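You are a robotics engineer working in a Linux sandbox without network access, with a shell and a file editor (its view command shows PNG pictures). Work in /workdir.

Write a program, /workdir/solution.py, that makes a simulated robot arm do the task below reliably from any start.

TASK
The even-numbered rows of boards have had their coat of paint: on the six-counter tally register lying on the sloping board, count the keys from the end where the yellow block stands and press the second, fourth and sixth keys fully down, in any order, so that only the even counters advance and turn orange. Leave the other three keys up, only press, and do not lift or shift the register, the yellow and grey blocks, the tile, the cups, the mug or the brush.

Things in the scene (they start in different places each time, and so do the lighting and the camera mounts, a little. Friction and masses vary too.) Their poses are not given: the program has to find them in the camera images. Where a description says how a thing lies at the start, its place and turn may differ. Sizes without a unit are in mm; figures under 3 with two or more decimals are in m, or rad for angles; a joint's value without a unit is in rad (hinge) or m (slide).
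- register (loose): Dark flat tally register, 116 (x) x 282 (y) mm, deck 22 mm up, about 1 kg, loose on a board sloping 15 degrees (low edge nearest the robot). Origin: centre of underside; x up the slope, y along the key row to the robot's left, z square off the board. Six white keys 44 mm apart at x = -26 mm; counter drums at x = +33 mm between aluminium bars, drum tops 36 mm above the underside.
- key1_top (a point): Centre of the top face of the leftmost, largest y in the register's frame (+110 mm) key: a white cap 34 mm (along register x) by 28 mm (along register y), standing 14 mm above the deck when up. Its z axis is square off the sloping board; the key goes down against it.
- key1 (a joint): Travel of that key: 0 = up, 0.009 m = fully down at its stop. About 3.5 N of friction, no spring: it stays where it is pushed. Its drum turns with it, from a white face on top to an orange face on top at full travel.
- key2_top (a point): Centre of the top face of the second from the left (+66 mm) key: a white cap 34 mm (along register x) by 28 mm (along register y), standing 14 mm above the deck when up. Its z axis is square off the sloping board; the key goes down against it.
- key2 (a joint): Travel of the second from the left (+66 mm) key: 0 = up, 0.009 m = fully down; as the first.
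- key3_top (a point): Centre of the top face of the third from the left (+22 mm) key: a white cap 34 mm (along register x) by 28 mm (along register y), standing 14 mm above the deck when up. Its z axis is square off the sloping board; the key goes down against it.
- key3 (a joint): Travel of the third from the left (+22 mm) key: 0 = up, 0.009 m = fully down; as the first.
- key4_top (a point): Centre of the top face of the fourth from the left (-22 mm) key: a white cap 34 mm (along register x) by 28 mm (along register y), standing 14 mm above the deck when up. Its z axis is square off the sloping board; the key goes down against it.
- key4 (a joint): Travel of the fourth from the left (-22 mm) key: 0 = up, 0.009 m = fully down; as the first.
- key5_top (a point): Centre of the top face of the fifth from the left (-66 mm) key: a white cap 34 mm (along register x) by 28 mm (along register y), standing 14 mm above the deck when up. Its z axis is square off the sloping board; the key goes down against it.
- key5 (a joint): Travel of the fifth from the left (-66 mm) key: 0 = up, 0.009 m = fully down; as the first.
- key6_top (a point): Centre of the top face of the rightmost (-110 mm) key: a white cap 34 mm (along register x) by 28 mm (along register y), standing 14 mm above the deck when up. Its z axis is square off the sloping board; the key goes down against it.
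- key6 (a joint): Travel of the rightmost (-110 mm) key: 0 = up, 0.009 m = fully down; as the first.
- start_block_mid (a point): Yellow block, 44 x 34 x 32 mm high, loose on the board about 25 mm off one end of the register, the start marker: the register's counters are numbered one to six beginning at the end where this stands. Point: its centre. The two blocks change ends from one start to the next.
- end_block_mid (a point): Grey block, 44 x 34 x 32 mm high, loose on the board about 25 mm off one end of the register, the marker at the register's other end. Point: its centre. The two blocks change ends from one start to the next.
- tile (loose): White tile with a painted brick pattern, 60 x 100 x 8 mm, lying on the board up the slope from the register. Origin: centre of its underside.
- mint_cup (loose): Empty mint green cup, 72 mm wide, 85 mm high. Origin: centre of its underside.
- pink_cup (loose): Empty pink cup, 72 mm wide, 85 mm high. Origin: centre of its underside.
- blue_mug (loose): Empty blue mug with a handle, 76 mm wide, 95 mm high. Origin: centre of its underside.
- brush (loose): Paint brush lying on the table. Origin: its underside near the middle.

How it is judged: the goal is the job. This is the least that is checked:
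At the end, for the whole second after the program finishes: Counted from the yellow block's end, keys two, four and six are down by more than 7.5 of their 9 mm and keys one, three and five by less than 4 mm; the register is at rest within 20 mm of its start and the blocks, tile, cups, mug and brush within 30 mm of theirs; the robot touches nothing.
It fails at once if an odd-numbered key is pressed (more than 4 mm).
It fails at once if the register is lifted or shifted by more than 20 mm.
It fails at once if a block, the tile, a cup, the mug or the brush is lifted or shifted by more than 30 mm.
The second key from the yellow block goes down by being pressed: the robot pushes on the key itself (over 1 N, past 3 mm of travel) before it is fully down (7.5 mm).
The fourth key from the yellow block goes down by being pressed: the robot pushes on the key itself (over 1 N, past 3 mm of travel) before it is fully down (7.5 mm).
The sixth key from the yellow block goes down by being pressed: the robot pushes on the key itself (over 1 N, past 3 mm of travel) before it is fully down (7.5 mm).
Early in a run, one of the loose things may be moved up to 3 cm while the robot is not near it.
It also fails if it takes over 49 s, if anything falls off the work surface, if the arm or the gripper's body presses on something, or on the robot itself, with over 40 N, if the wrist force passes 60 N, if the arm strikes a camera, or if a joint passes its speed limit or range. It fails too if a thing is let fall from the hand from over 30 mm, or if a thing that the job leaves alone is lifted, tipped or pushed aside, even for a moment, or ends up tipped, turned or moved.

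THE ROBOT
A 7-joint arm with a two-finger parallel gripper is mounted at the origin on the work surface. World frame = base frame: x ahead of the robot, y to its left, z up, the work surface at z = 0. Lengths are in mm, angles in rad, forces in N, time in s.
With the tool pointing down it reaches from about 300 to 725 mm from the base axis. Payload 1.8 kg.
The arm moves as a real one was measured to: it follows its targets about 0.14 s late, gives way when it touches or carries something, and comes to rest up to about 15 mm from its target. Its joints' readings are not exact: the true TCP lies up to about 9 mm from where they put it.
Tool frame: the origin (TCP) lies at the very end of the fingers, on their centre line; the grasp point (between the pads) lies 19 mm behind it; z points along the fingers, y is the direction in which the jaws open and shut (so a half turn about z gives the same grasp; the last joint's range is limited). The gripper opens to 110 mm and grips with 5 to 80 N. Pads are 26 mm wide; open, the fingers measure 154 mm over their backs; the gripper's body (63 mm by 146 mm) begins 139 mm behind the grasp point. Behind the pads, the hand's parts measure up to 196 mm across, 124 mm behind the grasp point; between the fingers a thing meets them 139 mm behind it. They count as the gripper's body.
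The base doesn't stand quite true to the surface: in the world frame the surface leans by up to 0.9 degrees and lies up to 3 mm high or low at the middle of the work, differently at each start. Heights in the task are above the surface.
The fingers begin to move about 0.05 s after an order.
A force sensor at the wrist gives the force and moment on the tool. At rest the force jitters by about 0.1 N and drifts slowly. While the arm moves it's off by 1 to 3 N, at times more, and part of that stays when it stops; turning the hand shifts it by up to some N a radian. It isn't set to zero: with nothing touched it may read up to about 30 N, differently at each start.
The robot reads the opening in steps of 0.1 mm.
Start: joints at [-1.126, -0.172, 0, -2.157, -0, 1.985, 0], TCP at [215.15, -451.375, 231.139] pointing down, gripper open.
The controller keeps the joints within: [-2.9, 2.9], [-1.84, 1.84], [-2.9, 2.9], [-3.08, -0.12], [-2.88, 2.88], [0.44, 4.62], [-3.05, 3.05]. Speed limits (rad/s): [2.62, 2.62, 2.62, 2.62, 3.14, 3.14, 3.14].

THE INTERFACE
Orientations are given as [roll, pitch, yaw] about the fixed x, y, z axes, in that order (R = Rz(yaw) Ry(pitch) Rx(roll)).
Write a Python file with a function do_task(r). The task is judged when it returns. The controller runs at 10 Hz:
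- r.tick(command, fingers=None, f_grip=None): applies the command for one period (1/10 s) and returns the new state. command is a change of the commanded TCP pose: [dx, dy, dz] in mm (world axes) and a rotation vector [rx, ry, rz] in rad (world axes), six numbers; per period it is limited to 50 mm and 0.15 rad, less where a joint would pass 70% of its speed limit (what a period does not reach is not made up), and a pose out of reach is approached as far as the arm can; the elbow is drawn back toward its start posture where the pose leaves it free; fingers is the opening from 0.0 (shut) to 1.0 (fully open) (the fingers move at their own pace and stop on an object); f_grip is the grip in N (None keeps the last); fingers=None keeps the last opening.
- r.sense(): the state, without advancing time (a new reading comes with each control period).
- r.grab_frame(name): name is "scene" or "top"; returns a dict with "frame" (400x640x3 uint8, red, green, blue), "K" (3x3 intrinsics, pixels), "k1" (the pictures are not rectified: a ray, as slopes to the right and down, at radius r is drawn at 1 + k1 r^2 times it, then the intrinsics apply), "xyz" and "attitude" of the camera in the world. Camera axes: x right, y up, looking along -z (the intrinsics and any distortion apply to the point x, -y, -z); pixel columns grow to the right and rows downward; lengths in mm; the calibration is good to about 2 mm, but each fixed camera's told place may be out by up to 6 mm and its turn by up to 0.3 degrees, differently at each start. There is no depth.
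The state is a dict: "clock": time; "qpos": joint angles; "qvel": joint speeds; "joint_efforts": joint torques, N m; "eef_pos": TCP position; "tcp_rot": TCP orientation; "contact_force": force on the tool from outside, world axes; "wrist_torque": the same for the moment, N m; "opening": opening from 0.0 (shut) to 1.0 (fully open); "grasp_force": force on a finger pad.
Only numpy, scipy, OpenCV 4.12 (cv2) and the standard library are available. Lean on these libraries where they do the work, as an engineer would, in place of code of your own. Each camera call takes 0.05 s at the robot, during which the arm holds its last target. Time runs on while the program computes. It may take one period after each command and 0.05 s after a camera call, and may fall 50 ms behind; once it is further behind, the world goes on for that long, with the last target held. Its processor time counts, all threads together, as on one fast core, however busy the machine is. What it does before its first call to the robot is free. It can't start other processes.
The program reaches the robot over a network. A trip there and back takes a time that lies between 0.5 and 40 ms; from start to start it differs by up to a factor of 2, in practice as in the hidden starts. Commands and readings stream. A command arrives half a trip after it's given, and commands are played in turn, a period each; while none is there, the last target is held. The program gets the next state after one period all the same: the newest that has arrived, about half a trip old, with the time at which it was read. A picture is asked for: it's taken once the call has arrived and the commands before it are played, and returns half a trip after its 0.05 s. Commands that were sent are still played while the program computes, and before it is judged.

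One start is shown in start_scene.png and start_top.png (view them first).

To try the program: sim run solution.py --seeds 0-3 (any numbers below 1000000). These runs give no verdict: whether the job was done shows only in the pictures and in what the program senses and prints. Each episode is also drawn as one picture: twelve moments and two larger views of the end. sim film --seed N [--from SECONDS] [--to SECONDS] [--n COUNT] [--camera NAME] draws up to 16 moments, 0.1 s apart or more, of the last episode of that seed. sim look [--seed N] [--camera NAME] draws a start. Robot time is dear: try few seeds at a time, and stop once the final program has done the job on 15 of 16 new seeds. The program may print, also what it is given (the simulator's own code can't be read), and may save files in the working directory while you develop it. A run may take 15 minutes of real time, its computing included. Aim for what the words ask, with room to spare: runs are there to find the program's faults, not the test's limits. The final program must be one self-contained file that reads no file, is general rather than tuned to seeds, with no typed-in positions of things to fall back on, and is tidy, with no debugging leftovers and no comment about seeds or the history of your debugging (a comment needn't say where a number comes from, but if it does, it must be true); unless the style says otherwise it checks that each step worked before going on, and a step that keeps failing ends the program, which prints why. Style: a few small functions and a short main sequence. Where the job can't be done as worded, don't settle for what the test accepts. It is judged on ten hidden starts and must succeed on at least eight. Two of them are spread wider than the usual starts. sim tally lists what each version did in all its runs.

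View /workdir/start_scene.png

View /workdir/start_top.png

```bash
cd /workdir; ls -la; sim --help; nproc
```

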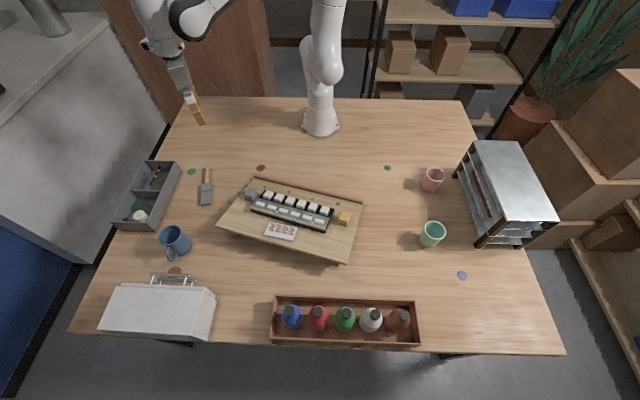

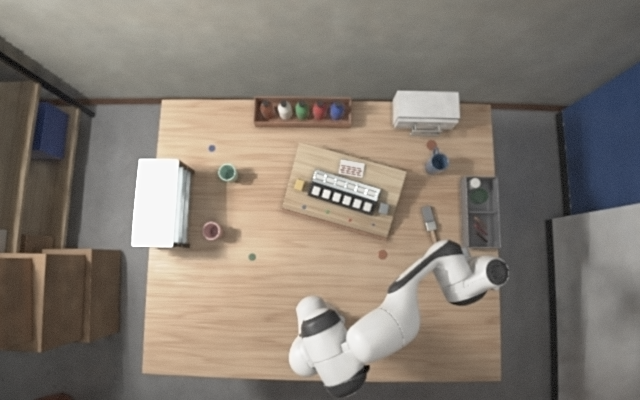

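```text
total 680
drwxr-xr-x  3 agent agent   4096 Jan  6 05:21 .
drwxr-xr-x 23 root  root    4096 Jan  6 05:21 ..
drwxr-xr-x  2 agent agent   4096 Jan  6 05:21 pics
-rw-r--r--  1 agent agent 355809 Jan  1  1970 start_scene.png
-rw-r--r--  1 agent agent 324103 Jan  1  1970 start_top.png
usage: sim [-h] {run,look,film,tally} ...

positional arguments:
  {run,look,film,tally}

options:
  -h, --help            show this help message and exit
4
```

```bash
cd /workdir; sim run --help; sim look --help; sim film --help; mkdir -p data; cat > grab.py <<'E'
import pickle, numpy as np, os, time
def do_task(r):
    d={n:r.grab_frame(n) for n in ("scene","top")}
    d2={n:r.grab_frame(n) for n in ("scene","top")}
    s=r.sense()
    print(s)
    for n in d: print(n,{k:v for k,v in d[n].items() if k!='frame'}, np.abs(d[n]['frame'].astype(float)-d2[n]['frame']).mean())
    pickle.dump((d,s),open('data/g_%d.pkl'%(time.time()*1000),'wb'))
E
time sim run grab.py --seeds 0-5; ls data pics
```

```text
usage: sim run [-h] [--seeds SEEDS] [--film] program

positional arguments:
  program

options:
  -h, --help     show this help message and exit
  --seeds SEEDS
  --film
usage: sim look [-h] [--seed SEED] [--camera CAMERA]

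options:
  -h, --help       show this help message and exit
  --seed SEED
  --camera CAMERA
usage: sim film [-h] [--seed SEED] [--from START] [--to STOP] [--n N]
                [--camera CAMERA]

options:
  -h, --help       show this help message and exit
  --seed SEED
  --from START
  --to STOP
  --n N
  --camera CAMERA
seed 0: ran (1.5 s)
  peaks (forces smoothed over 0.04 s; joint_speed as a share of its limit): {'wrist_N': 0.05, 'joint_speed': 0.0}
  printed:
    {'clock': 0.2, 'qpos': array([-1.12600223e+00, -1.72365797e-01,  1.16238874e-05, -2.15713042e+00,
            1.75731123e-06,  1.98514671e+00, -5.26489240e-06]), 'qvel': array([ 0.00073032,  0.00094834, -0.00170009, -0.00478693,  0.00088392,
           -0.00037024, -0.00157847]), 'joint_efforts': array([ -0.08685592, -26.72613014,  -0.25299615,  25.13245664,
             0.72416244,   2.65658133,  -0.02935284]), 'eef_pos': array([ 215.12498923, -451.31252576,  231.27002172]), 'tcp_rot': array([ 3.14159227e+00, -3.82082907e-04, -1.12598622e+00]), 'contact_force': array([ 2.16954102,  4.54096869, -7.88313459]), 'wrist_torque': array([ 0.14368747, -0.00818409,  0.0373467 ]), 'grasp_force': 0.0, 'opening': 1.0004343891402716}
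    scene {'K': array([[265.40896432,   0.        , 315.88753265],
           [  0.        , 265.40896432, 201.87233868],
           [  0.        ,   0.        ,   1.        ]]), 'k1': -0.024217932960213635, 'xyz': array([1027.78207732,   38.70464599,  895.79099416]), 'attitude': array([ 0.58067695, -0.014149  ,  1.62769609])} 1.9376953125
    top {'K': array([[396.18657596,   0.        , 317.33203924],
           [  0.        , 396.18657596, 195.4443289 ],
           [  0.        ,   0.        ,   1.        ]]), 'k1': -0.08680239824854073, 'xyz': array([ 262.79823011,   -5.70326348, 1653.24463152]), 'attitude': array([ 0.15056093,  0.00755711, -1.57811697])} 2.026799479166667
seed 1: ran (1.51 s)
  peaks (forces smoothed over 0.04 s; joint_speed as a share of its limit): {'wrist_N': 0.05, 'joint_speed': 0.0}
  printed:
    {'clock': 0.2083, 'qpos': array([-1.12600115e+00, -1.72370874e-01,  1.41424618e-05, -2.15713857e+00,
           -2.05719845e-06,  1.98515342e+00, -1.52241714e-06]), 'qvel': array([ 0.00147228, -0.00347086,  0.00011588, -0.00188854,  0.00347788,
           -0.00222574,  0.00098058]), 'joint_efforts': array([  0.32028399, -26.81503974,   0.21505954,  25.11154487,
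             0.74775382,   2.64589096,  -0.02694275]), 'eef_pos': array([ 215.12531022, -451.31167706,  231.26929802]), 'tcp_rot': array([ 3.14158834e+00, -3.85721339e-04, -1.12598487e+00]), 'contact_force': array([ 0.56919027, -4.3556217 , -1.98152535]), 'wrist_torque': array([ 6.56529123e-03,  5.80160274e-05, -2.18579447e-03]), 'grasp_force': 0.0, 'opening': 1.0004343891402716}
    scene {'K': array([[265.40896432,   0.        , 315.88753265],
           [  0.        , 265.40896432, 201.87233868],
           [  0.        ,   0.        ,   1.        ]]), 'k1': -0.024217932960213635, 'xyz': array([1040.90357505,   25.46772508,  847.7973997 ]), 'attitude': array([ 0.61198485, -0.00575983,  1.57113749])} 1.6375052083333332
    top {'K': array([[396.18657596,   0.        , 317.33203924],
           [  0.        , 396.18657596, 195.4443289 ],
           [  0.        ,   0.        ,   1.        ]]), 'k1': -0.08680239824854073, 'xyz': array([ 265.65186124,   20.04806851, 1674.53413979]), 'attitude': array([ 0.14446783,  0.00404626, -1.59080764])} 2.0266627604166665
seed 2: ran (1.51 s)
  peaks (forces smoothed over 0.04 s; joint_speed as a share of its limit): {'wrist_N': 0.04, 'joint_speed': 0.0}
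  printed:
    {'clock': 0.2083, 'qpos': array([-1.12599946e+00, -1.72375932e-01,  1.79728640e-05, -2.15712589e+00,
           -9.10047319e-07,  1.98515351e+00, -1.02065053e-05]), 'qvel': array([ 0.0035096 ,  0.00457438, -0.00210664, -0.0017296 , -0.00258646,
           -0.00063659, -0.00321156]), 'joint_efforts': array([-1.88404177e-01, -2.67123823e+01, -3.70023743e-01,  2.51378903e+01,
            7.19156010e-01,  2.66024706e+00, -2.48752563e-02]), 'eef_pos': array([ 215.1305762 , -451.31577505,  231.27783197]), 'tcp_rot': array([ 3.14158873e+00, -4.03555403e-04, -1.12597118e+00]), 'contact_force': array([-0.1800893 , -1.69443393, -6.59226776]), 'wrist_torque': array([ 0.04698284, -0.09865287,  0.0214119 ]), 'grasp_force': 0.0, 'opening': 1.0004343891402716}
    scene {'K': array([[265.40896432,   0.        , 315.88753265],
           [  0.        , 265.40896432, 201.87233868],
           [  0.        ,   0.        ,   1.        ]]), 'k1': -0.024217932960213635, 'xyz': array([1044.5275875 ,   43.18755993,  879.98711435]), 'attitude': array([5.86498869e-01, 8.99117199e-04, 1.63791194e+00])} 1.9391015625
    top {'K': array([[396.18657596,   0.        , 317.33203924],
           [  0.        , 396.18657596, 195.4443289 ],
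           [  0.        ,   0.        ,   1.        ]]), 'k1': -0.08680239824854073, 'xyz': array([ 251.86685395,   18.17971475, 1675.88227363]), 'attitude': array([ 0.15743256, -0.00973927, -1.5563545 ])} 2.18341015625
seed 3: ran (1.51 s)
  peaks (forces smoothed over 0.04 s; joint_speed as a share of its limit): {'wrist_N': 0.04, 'joint_speed': 0.0}
  printed:
    {'clock': 0.2083, 'qpos': array([-1.12599004e+00, -1.72375555e-01,  3.80831515e-05, -2.15714182e+00,
           -6.50369959e-06,  1.98515463e+00,  3.18208903e-06]), 'qvel': array([-2.02317602e-03,  6.23194482e-03,  5.89134693e-05,  4.91746050e-04,
            1.45748998e-03, -9.39509134e-04, -1.32975553e-03]), 'joint_efforts': array([-4.06606020e-01, -2.70254517e+01, -6.30720119e-01,  2.50618261e+01,
            7.02107280e-01,  2.62661833e+00, -2.55615418e-02]), 'eef_pos': array([ 215.13924649, -451.30449287,  231.27020968]), 'tcp_rot': array([ 3.14158017e+00, -3.88368795e-04, -1.12595308e+00]), 'contact_force': array([2.03026787, 0.02251794, 0.40597102]), 'wrist_torque': array([-0.01001155, -0.02733312,  0.01707983]), 'grasp_force': 0.0, 'opening': 1.0004343891402716}
    scene {'K': array([[265.40896432,   0.        , 315.88753265],
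           [  0.        , 265.40896432, 201.87233868],
           [  0.        ,   0.        ,   1.        ]]), 'k1': -0.024217932960213635, 'xyz': array([1032.93102158,   33.0873356 ,  885.9253645 ]), 'attitude': array([5.72547363e-01, 1.46516135e-03, 1.61856818e+00])} 1.8215638020833333
    top {'K': array([[396.18657596,   0.        , 317.33203924],
           [  0.        , 396.18657596, 195.4443289 ],
           [  0.        ,   0.        ,   1.        ]]), 'k1': -0.08680239824854073, 'xyz': array([ 244.37843663,   11.59519702, 1672.01015358]), 'attitude': array([ 0.14715134,  0.00728202, -1.54748148])} 2.0560065104166667
seed 4: ran (1.5 s)
  peaks (forces smoothed over 0.04 s; joint_speed as a share of its limit): {'wrist_N': 0.08, 'joint_speed': 0.0}
  printed:
    {'clock': 0.2, 'qpos': array([-1.12599444e+00, -1.72375209e-01,  1.71251193e-05, -2.15713944e+00,
            3.95900900e-06,  1.98515081e+00,  9.53520775e-07]), 'qvel': array([ 0.00148152,  0.00012872,  0.00106117, -0.0030867 ,  0.00137949,
           -0.00198275,  0.00035425]), 'joint_efforts': array([  0.25905446, -26.91337455,   0.1393355 ,  25.09055524,
             0.74288107,   2.63192295,  -0.02740799]), 'eef_pos': array([ 215.13079691, -451.30813388,  231.27082494]), 'tcp_rot': array([-3.14159197e+00, -3.86581761e-04, -1.12598012e+00]), 'contact_force': array([-5.30537251, -0.49177748, -1.85965706]), 'wrist_torque': array([-0.0282844 ,  0.14896335,  0.03726497]), 'grasp_force': 0.0, 'opening': 1.0004343891402716}
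    scene {'K': array([[265.40896432,   0.        , 315.88753265],
           [  0.        , 265.40896432, 201.87233868],
           [  0.        ,   0.        ,   1.        ]]), 'k1': -0.024217932960213635, 'xyz': array([1051.39565579,   64.30909458,  877.70715831]), 'attitude': array([0.62393152, 0.00741899, 1.60953816])} 1.9290234375
    top {'K': array([[396.18657596,   0.        , 317.33203924],
           [  0.        , 396.18657596, 195.4443289 ],
           [  0.        ,   0.        ,   1.        ]]), 'k1': -0.08680239824854073, 'xyz': array([ 260.7050037 ,   10.00871309, 1680.21740225]), 'attitude': array([ 0.14957001,  0.00668079, -1.55896813])} 2.05260546875
seed 5: ran (1.51 s)
  peaks (forces smoothed over 0.04 s; joint_speed as a share of its limit): {'wrist_N': 0.04, 'joint_speed': 0.0}
  printed:
    {'clock': 0.2083, 'qpos': array([-1.12599777e+00, -1.72367877e-01,  2.21413099e-05, -2.15713365e+00,
            8.13606565e-06,  1.98515645e+00, -4.97354845e-06]), 'qvel': array([ 3.99151733e-03, -6.02221135e-04, -9.28109456e-04, -9.96171125e-05,
           -3.86604302e-03,  8.67010582e-04,  6.98268820e-04]), 'joint_efforts': array([-1.37404515e-01, -2.65961935e+01, -3.21537903e-01,  2.51633205e+01,
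            7.17778221e-01,  2.67079586e+00, -2.47785307e-02]), 'eef_pos': array([ 215.1341011 , -451.31064876,  231.27039496]), 'tcp_rot': array([-3.14158900e+00, -3.90680063e-04, -1.12597426e+00]), 'contact_force': array([ 0.8680838 , -5.43313899, -0.85652825]), 'wrist_torque': array([-0.36022319, -0.03603971, -0.13994075]), 'grasp_force': 0.0, 'opening': 1.0004343891402716}
    scene {'K': array([[265.40896432,   0.        , 315.88753265],
           [  0.        , 265.40896432, 201.87233868],
           [  0.        ,   0.        ,   1.        ]]), 'k1': -0.024217932960213635, 'xyz': array([1034.11789151,   22.65575035,  878.04355227]), 'attitude': array([ 0.58172242, -0.02414818,  1.63051773])} 1.8251015625
    top {'K': array([[396.18657596,   0.        , 317.33203924],
           [  0.        , 396.18657596, 195.4443289 ],
           [  0.        ,   0.        ,   1.        ]]), 'k1': -0.08680239824854073, 'xyz': array([ 255.27738365,    9.08702246, 1661.99812501]), 'attitude': array([ 1.47537392e-01,  1.47742549e-03, -1.58689545e+00])} 2.07398828125
6 run
data:
g_1799212919224.pkl
g_1799212919402.pkl
g_1799212919563.pkl
g_1799212919630.pkl
g_1799212922212.pkl
g_1799212922232.pkl

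pics:

real	0m6.821s
user	0m0.018s
sys	0m0.009s
```

```bash
cd /workdir; cat > viz.py <<'E'
import pickle,glob,cv2,numpy as np
from scipy.spatial.transform import Rotation as Ro
def proj(c,P):
    q=(np.asarray(P,float)-c['xyz'])@Ro.from_euler('xyz',c['attitude']).as_matrix()
    s=np.stack([q[...,0],-q[...,1]],-1)/-q[...,2:]
    s=s*(1+c['k1']*(s**2).sum(-1,keepdims=True))
    return s*c['K'][0,0]+c['K'][:2,2]
if __name__=='__main__':
  rows=[]
  for f in sorted(glob.glob('data/g_*.pkl')):
    d,s=pickle.load(open(f,'rb'))
    row=[]
    for n in d:
        u,v=proj(d[n],[540,0,60]).astype(int)
        row.append(cv2.resize(d[n]['frame'][v-55:v+55,u-90:u+90,::-1],None,fx=5,fy=5,interpolation=cv2.INTER_CUBIC))
    rows.append(np.hstack(row))
  cv2.imwrite('a.png',np.vstack(rows[:3]));cv2.imwrite('b.png',np.vstack(rows[3:6]))
E
python3 viz.py
```

View /workdir/a.png

View /workdir/b.png

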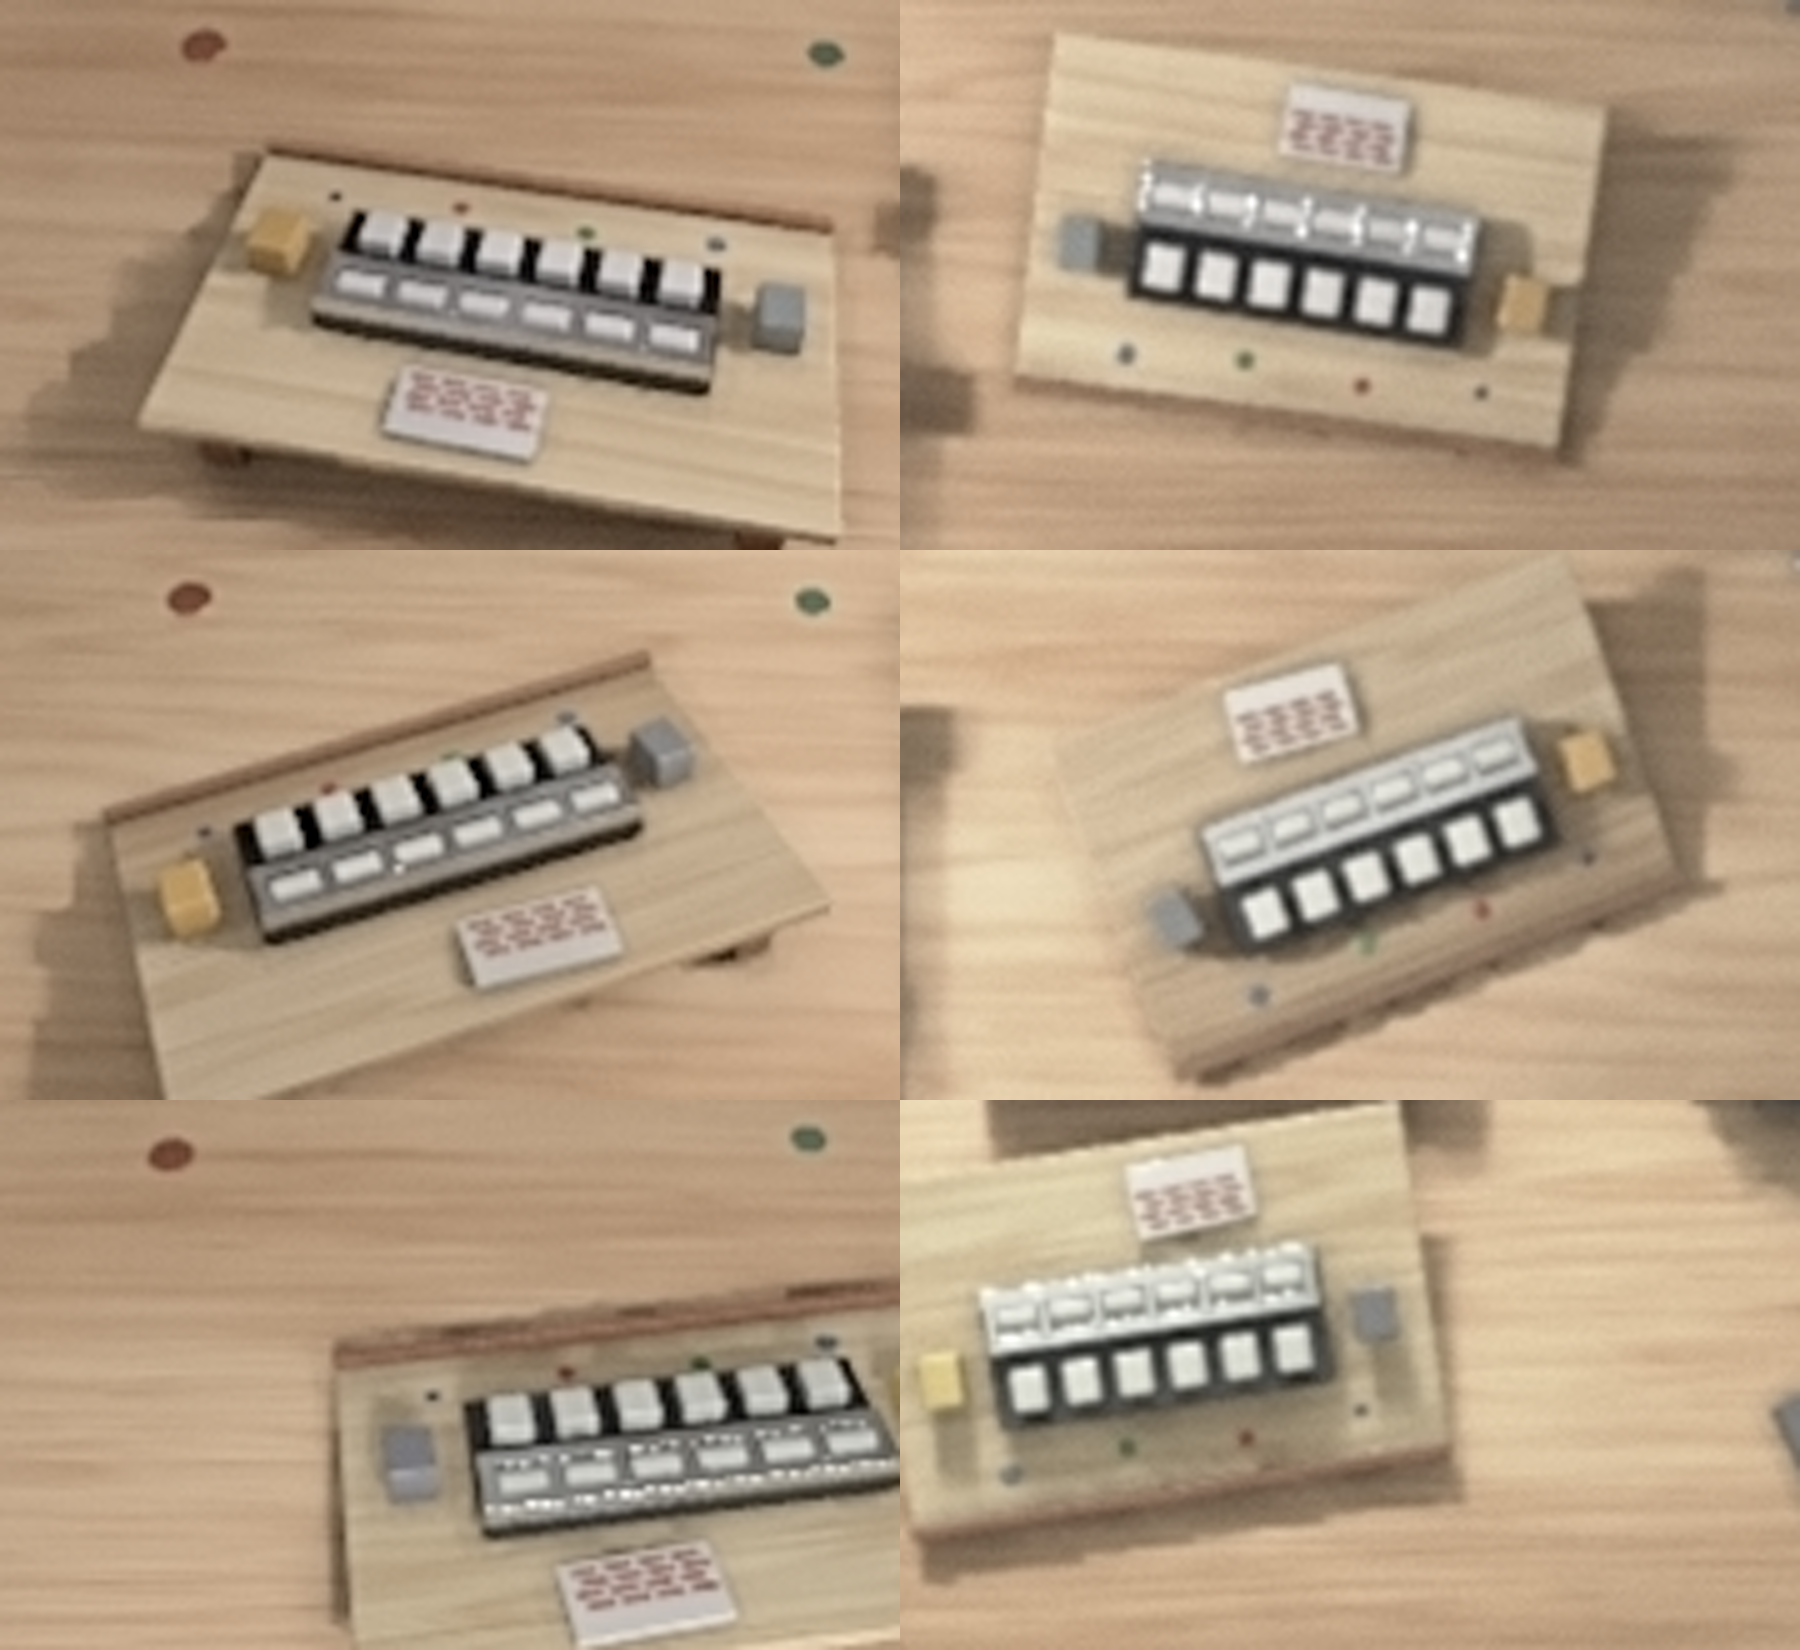

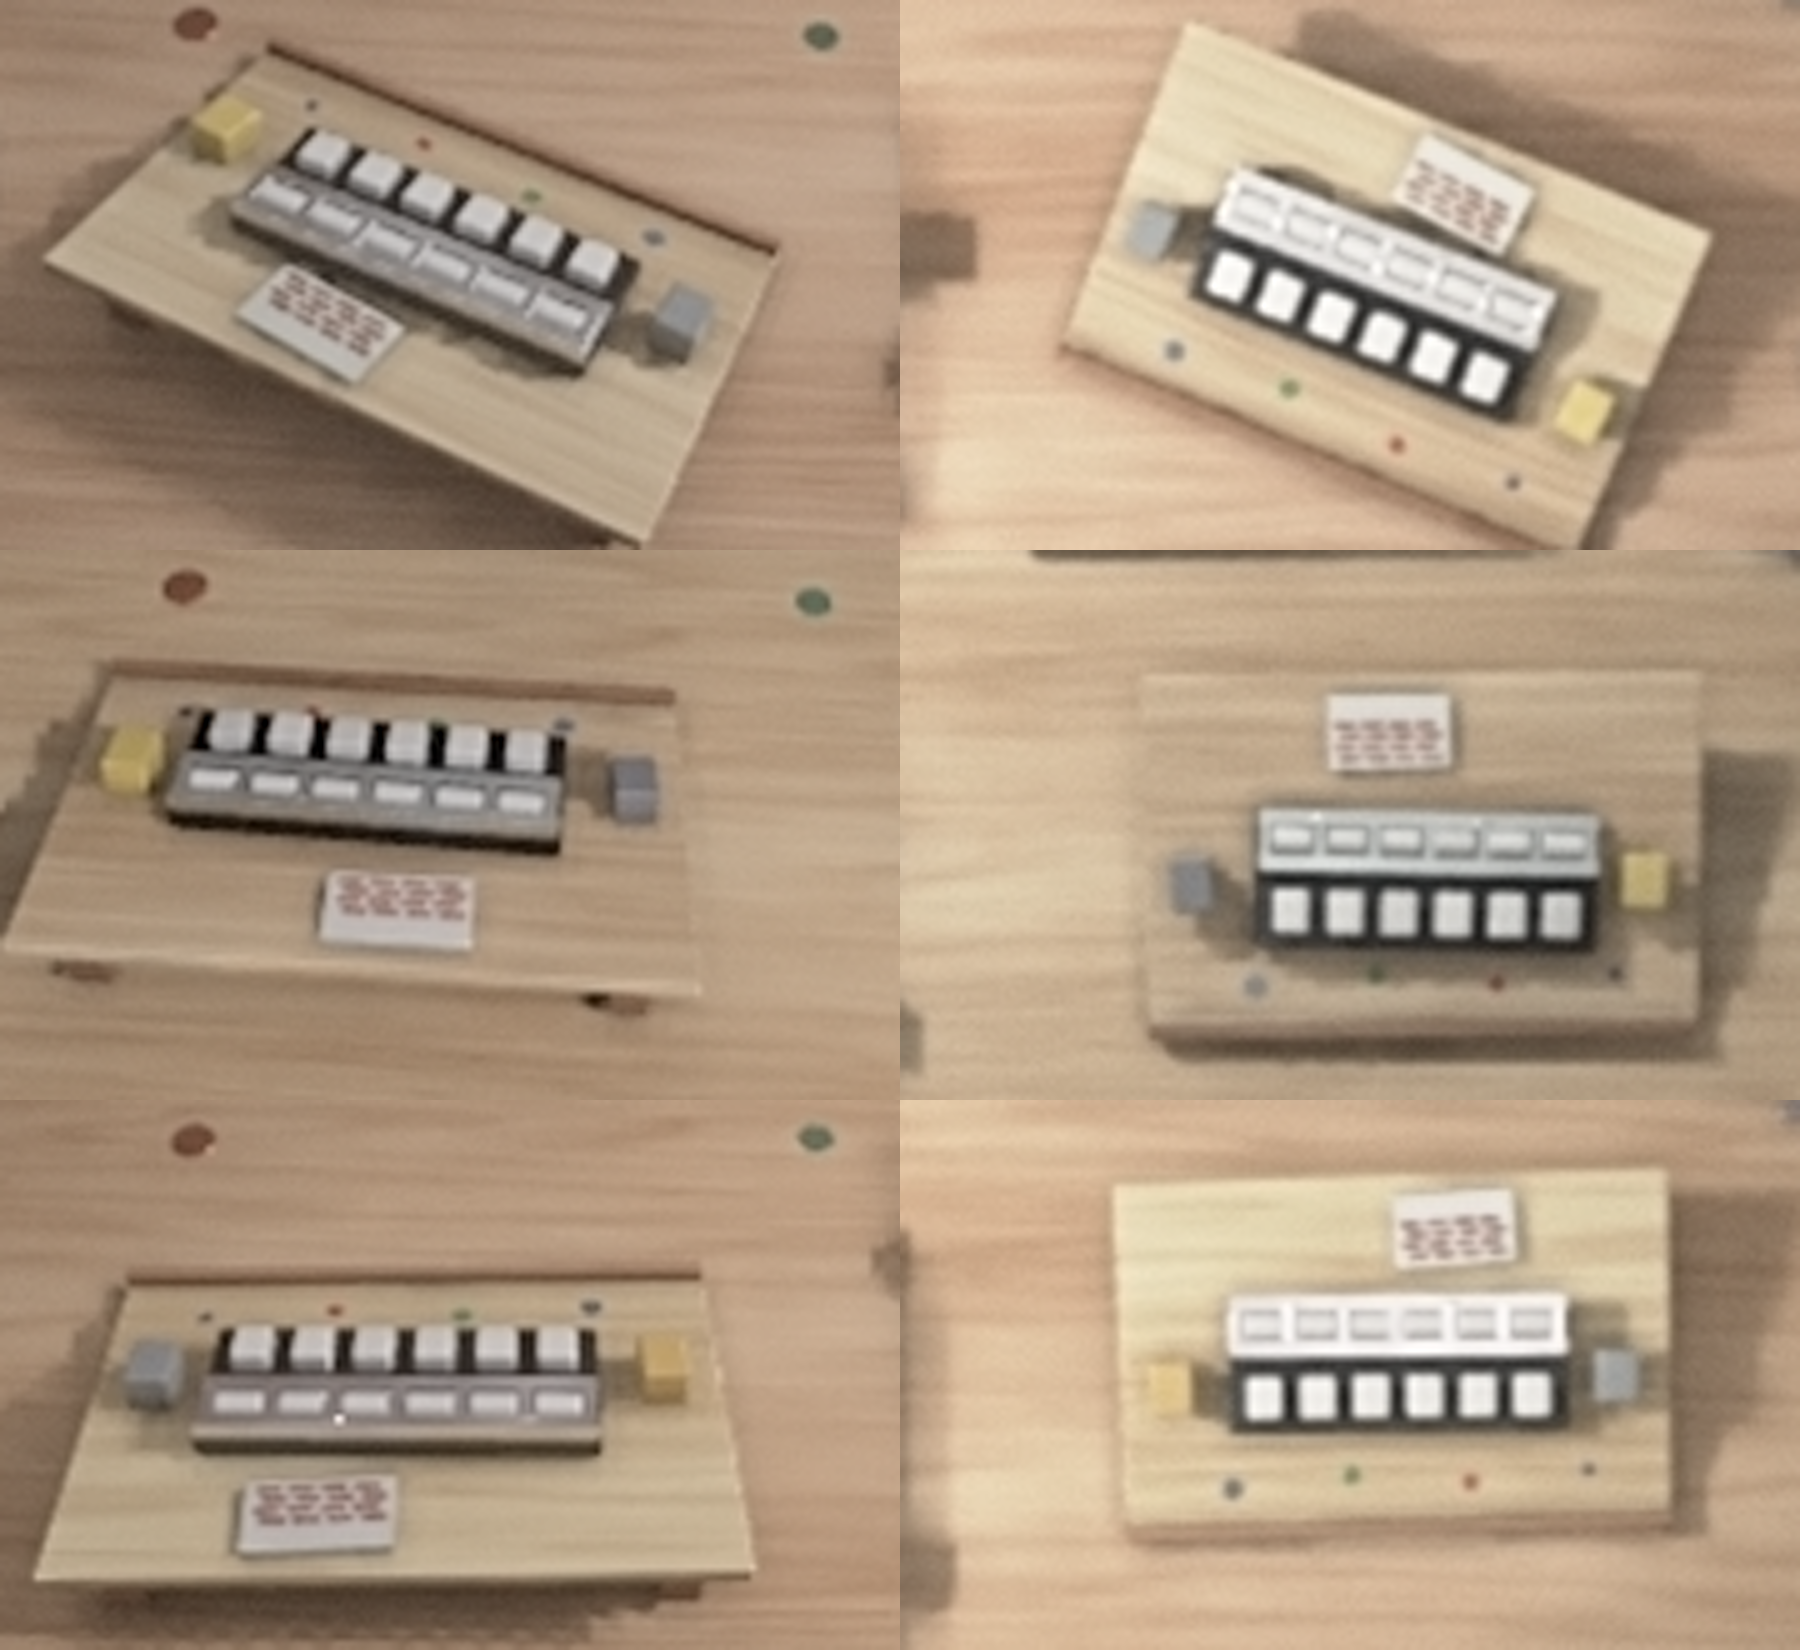

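```bash
cd /workdir; cat > vis.py <<'E'
import cv2
import numpy as np
from scipy import ndimage, optimize
from scipy.spatial.transform import Rotation

SLOPE = np.radians(15)
KEY_X, KEY_TOP, DECK = -26.0, 36.0, 22.0
KEY_Y = np.array([110.0, 66.0, 22.0, -22.0, -66.0, -110.0])

def look(r, name, count=2):
    shots = [r.grab_frame(name) for _ in range(count)]
    return prep(shots)
def prep(shots):
    cam = dict(shots[-1])
    cam["frame"] = np.mean([s["frame"] for s in shots], axis=0, dtype=np.float32)
    cam["R"] = Rotation.from_euler("xyz", cam["attitude"]).as_matrix() * [1, -1, -1]
    return cam

def project(cam, points):
    p = (points - cam["xyz"]) @ cam["R"]
    s = p[..., :2] / p[..., 2:]
    s = s * (1 + cam["k1"] * (s * s).sum(-1, keepdims=True))
    return s * np.diag(cam["K"])[:2] + cam["K"][:2, 2]

def rays(cam, pixels):
    s = cv2.undistortPoints(np.array(pixels, float).reshape(-1, 1, 2), cam["K"], np.array([cam["k1"], 0, 0, 0]))[:, 0]
    return np.c_[s, np.ones(len(s))] @ cam["R"].T

def key_row(cam):
    grey = cam["frame"].min(axis=2)
    best=None
    for level in range(80,200,15):
        n, lab, stats, cen = cv2.connectedComponentsWithStats((grey > level).astype(np.uint8), connectivity=4)
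        cen = cen[(stats[:, 4] > 25) & (stats[:, 4] < 110)]
        if len(cen)<6: continue
        d=rays(cam,cen); P=cam['xyz']+d*((100-cam['xyz'][2])/d[:,2:])
        D=np.linalg.norm(P[:,None]-P,axis=2)
        for i,j in zip(*np.nonzero((abs(D-220)<20)&(P[:,None,1]>P[:,1]))):
            row=np.linspace(P[i],P[j],6)
            e=np.linalg.norm(row[:,None]-P,axis=2)
            if e.min(1).max()<5:
                c=cen[e.argmin(1)]
                gaps=(c[1:]+c[:-1])/2
                sc=ndimage.map_coordinates(grey,c.T[::-1],order=1).min()-ndimage.map_coordinates(grey,gaps.T[::-1],order=1).max()
                if best is None or sc>best[0]: best=(sc,c,P[e.argmin(1)],level)
    return best
if __name__=='__main__':
    import glob,pickle
    for f in sorted(glob.glob('data/g_*.pkl')):
        d,s=pickle.load(open(f,'rb'))
        top,sc=prep([d['top']]),prep([d['scene']])
        b=key_row(top); P=b[2]
        print(b[0],b[3],P.mean(0),np.linalg.norm(P[0]-P[-1]))
        # scene sweep
        dr=rays(top,b[1]); out=[]
        zs=np.arange(30,200,2.)
        g=sc['frame'].min(2)
        for z in zs:
            Q=top['xyz']+dr*((z-top['xyz'][2])/dr[:,2:])
            f=lambda Q: ndimage.map_coordinates(g,project(sc,Q).T[::-1],order=1).mean()
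            out.append(f(Q)-f((Q[1:]+Q[:-1])/2))
        print(zs[np.array(out)>0.6*max(out)],max(out))
E
python3 vis.py
```

```text
164.81316 125 [527.16997039  49.65432858 100.        ] 216.76635425643877
[ 66.  68.  70.  72.  74.  76.  78.  80.  82.  84.  86.  88.  90.  92.
  94.  96.  98. 100.] 165.03992
164.61337 185 [504.46767971 -29.09942404 100.        ] 215.79555359319096
[66. 68. 70. 72. 74. 76. 78. 80. 82.] 178.99388
146.54027 110 [547.30890187 156.52565829 100.        ] 215.786362475784
[36. 38. 40. 42. 44. 46. 48. 50. 52. 54. 56.] 90.67415
184.5726 125 [496.77476088  -1.65136122 100.        ] 217.21476370086376
[ 86.  88.  90.  92.  94.  96.  98. 100. 102. 104. 106. 108. 110.] 152.94437
148.0056 110 [463.47474359 -56.71599998 100.        ] 215.11568772184853
[48. 50. 52. 54. 56. 58. 60. 62. 64. 66. 68. 70. 72. 74. 76. 78. 80. 82.
 84.] 168.61389
178.00095 125 [518.25169924 -35.70457693 100.        ] 214.80314618430322
[60. 62. 64. 66. 68. 70. 72. 74. 76. 78. 80. 82. 84. 86. 88. 90. 92.] 157.55225
```

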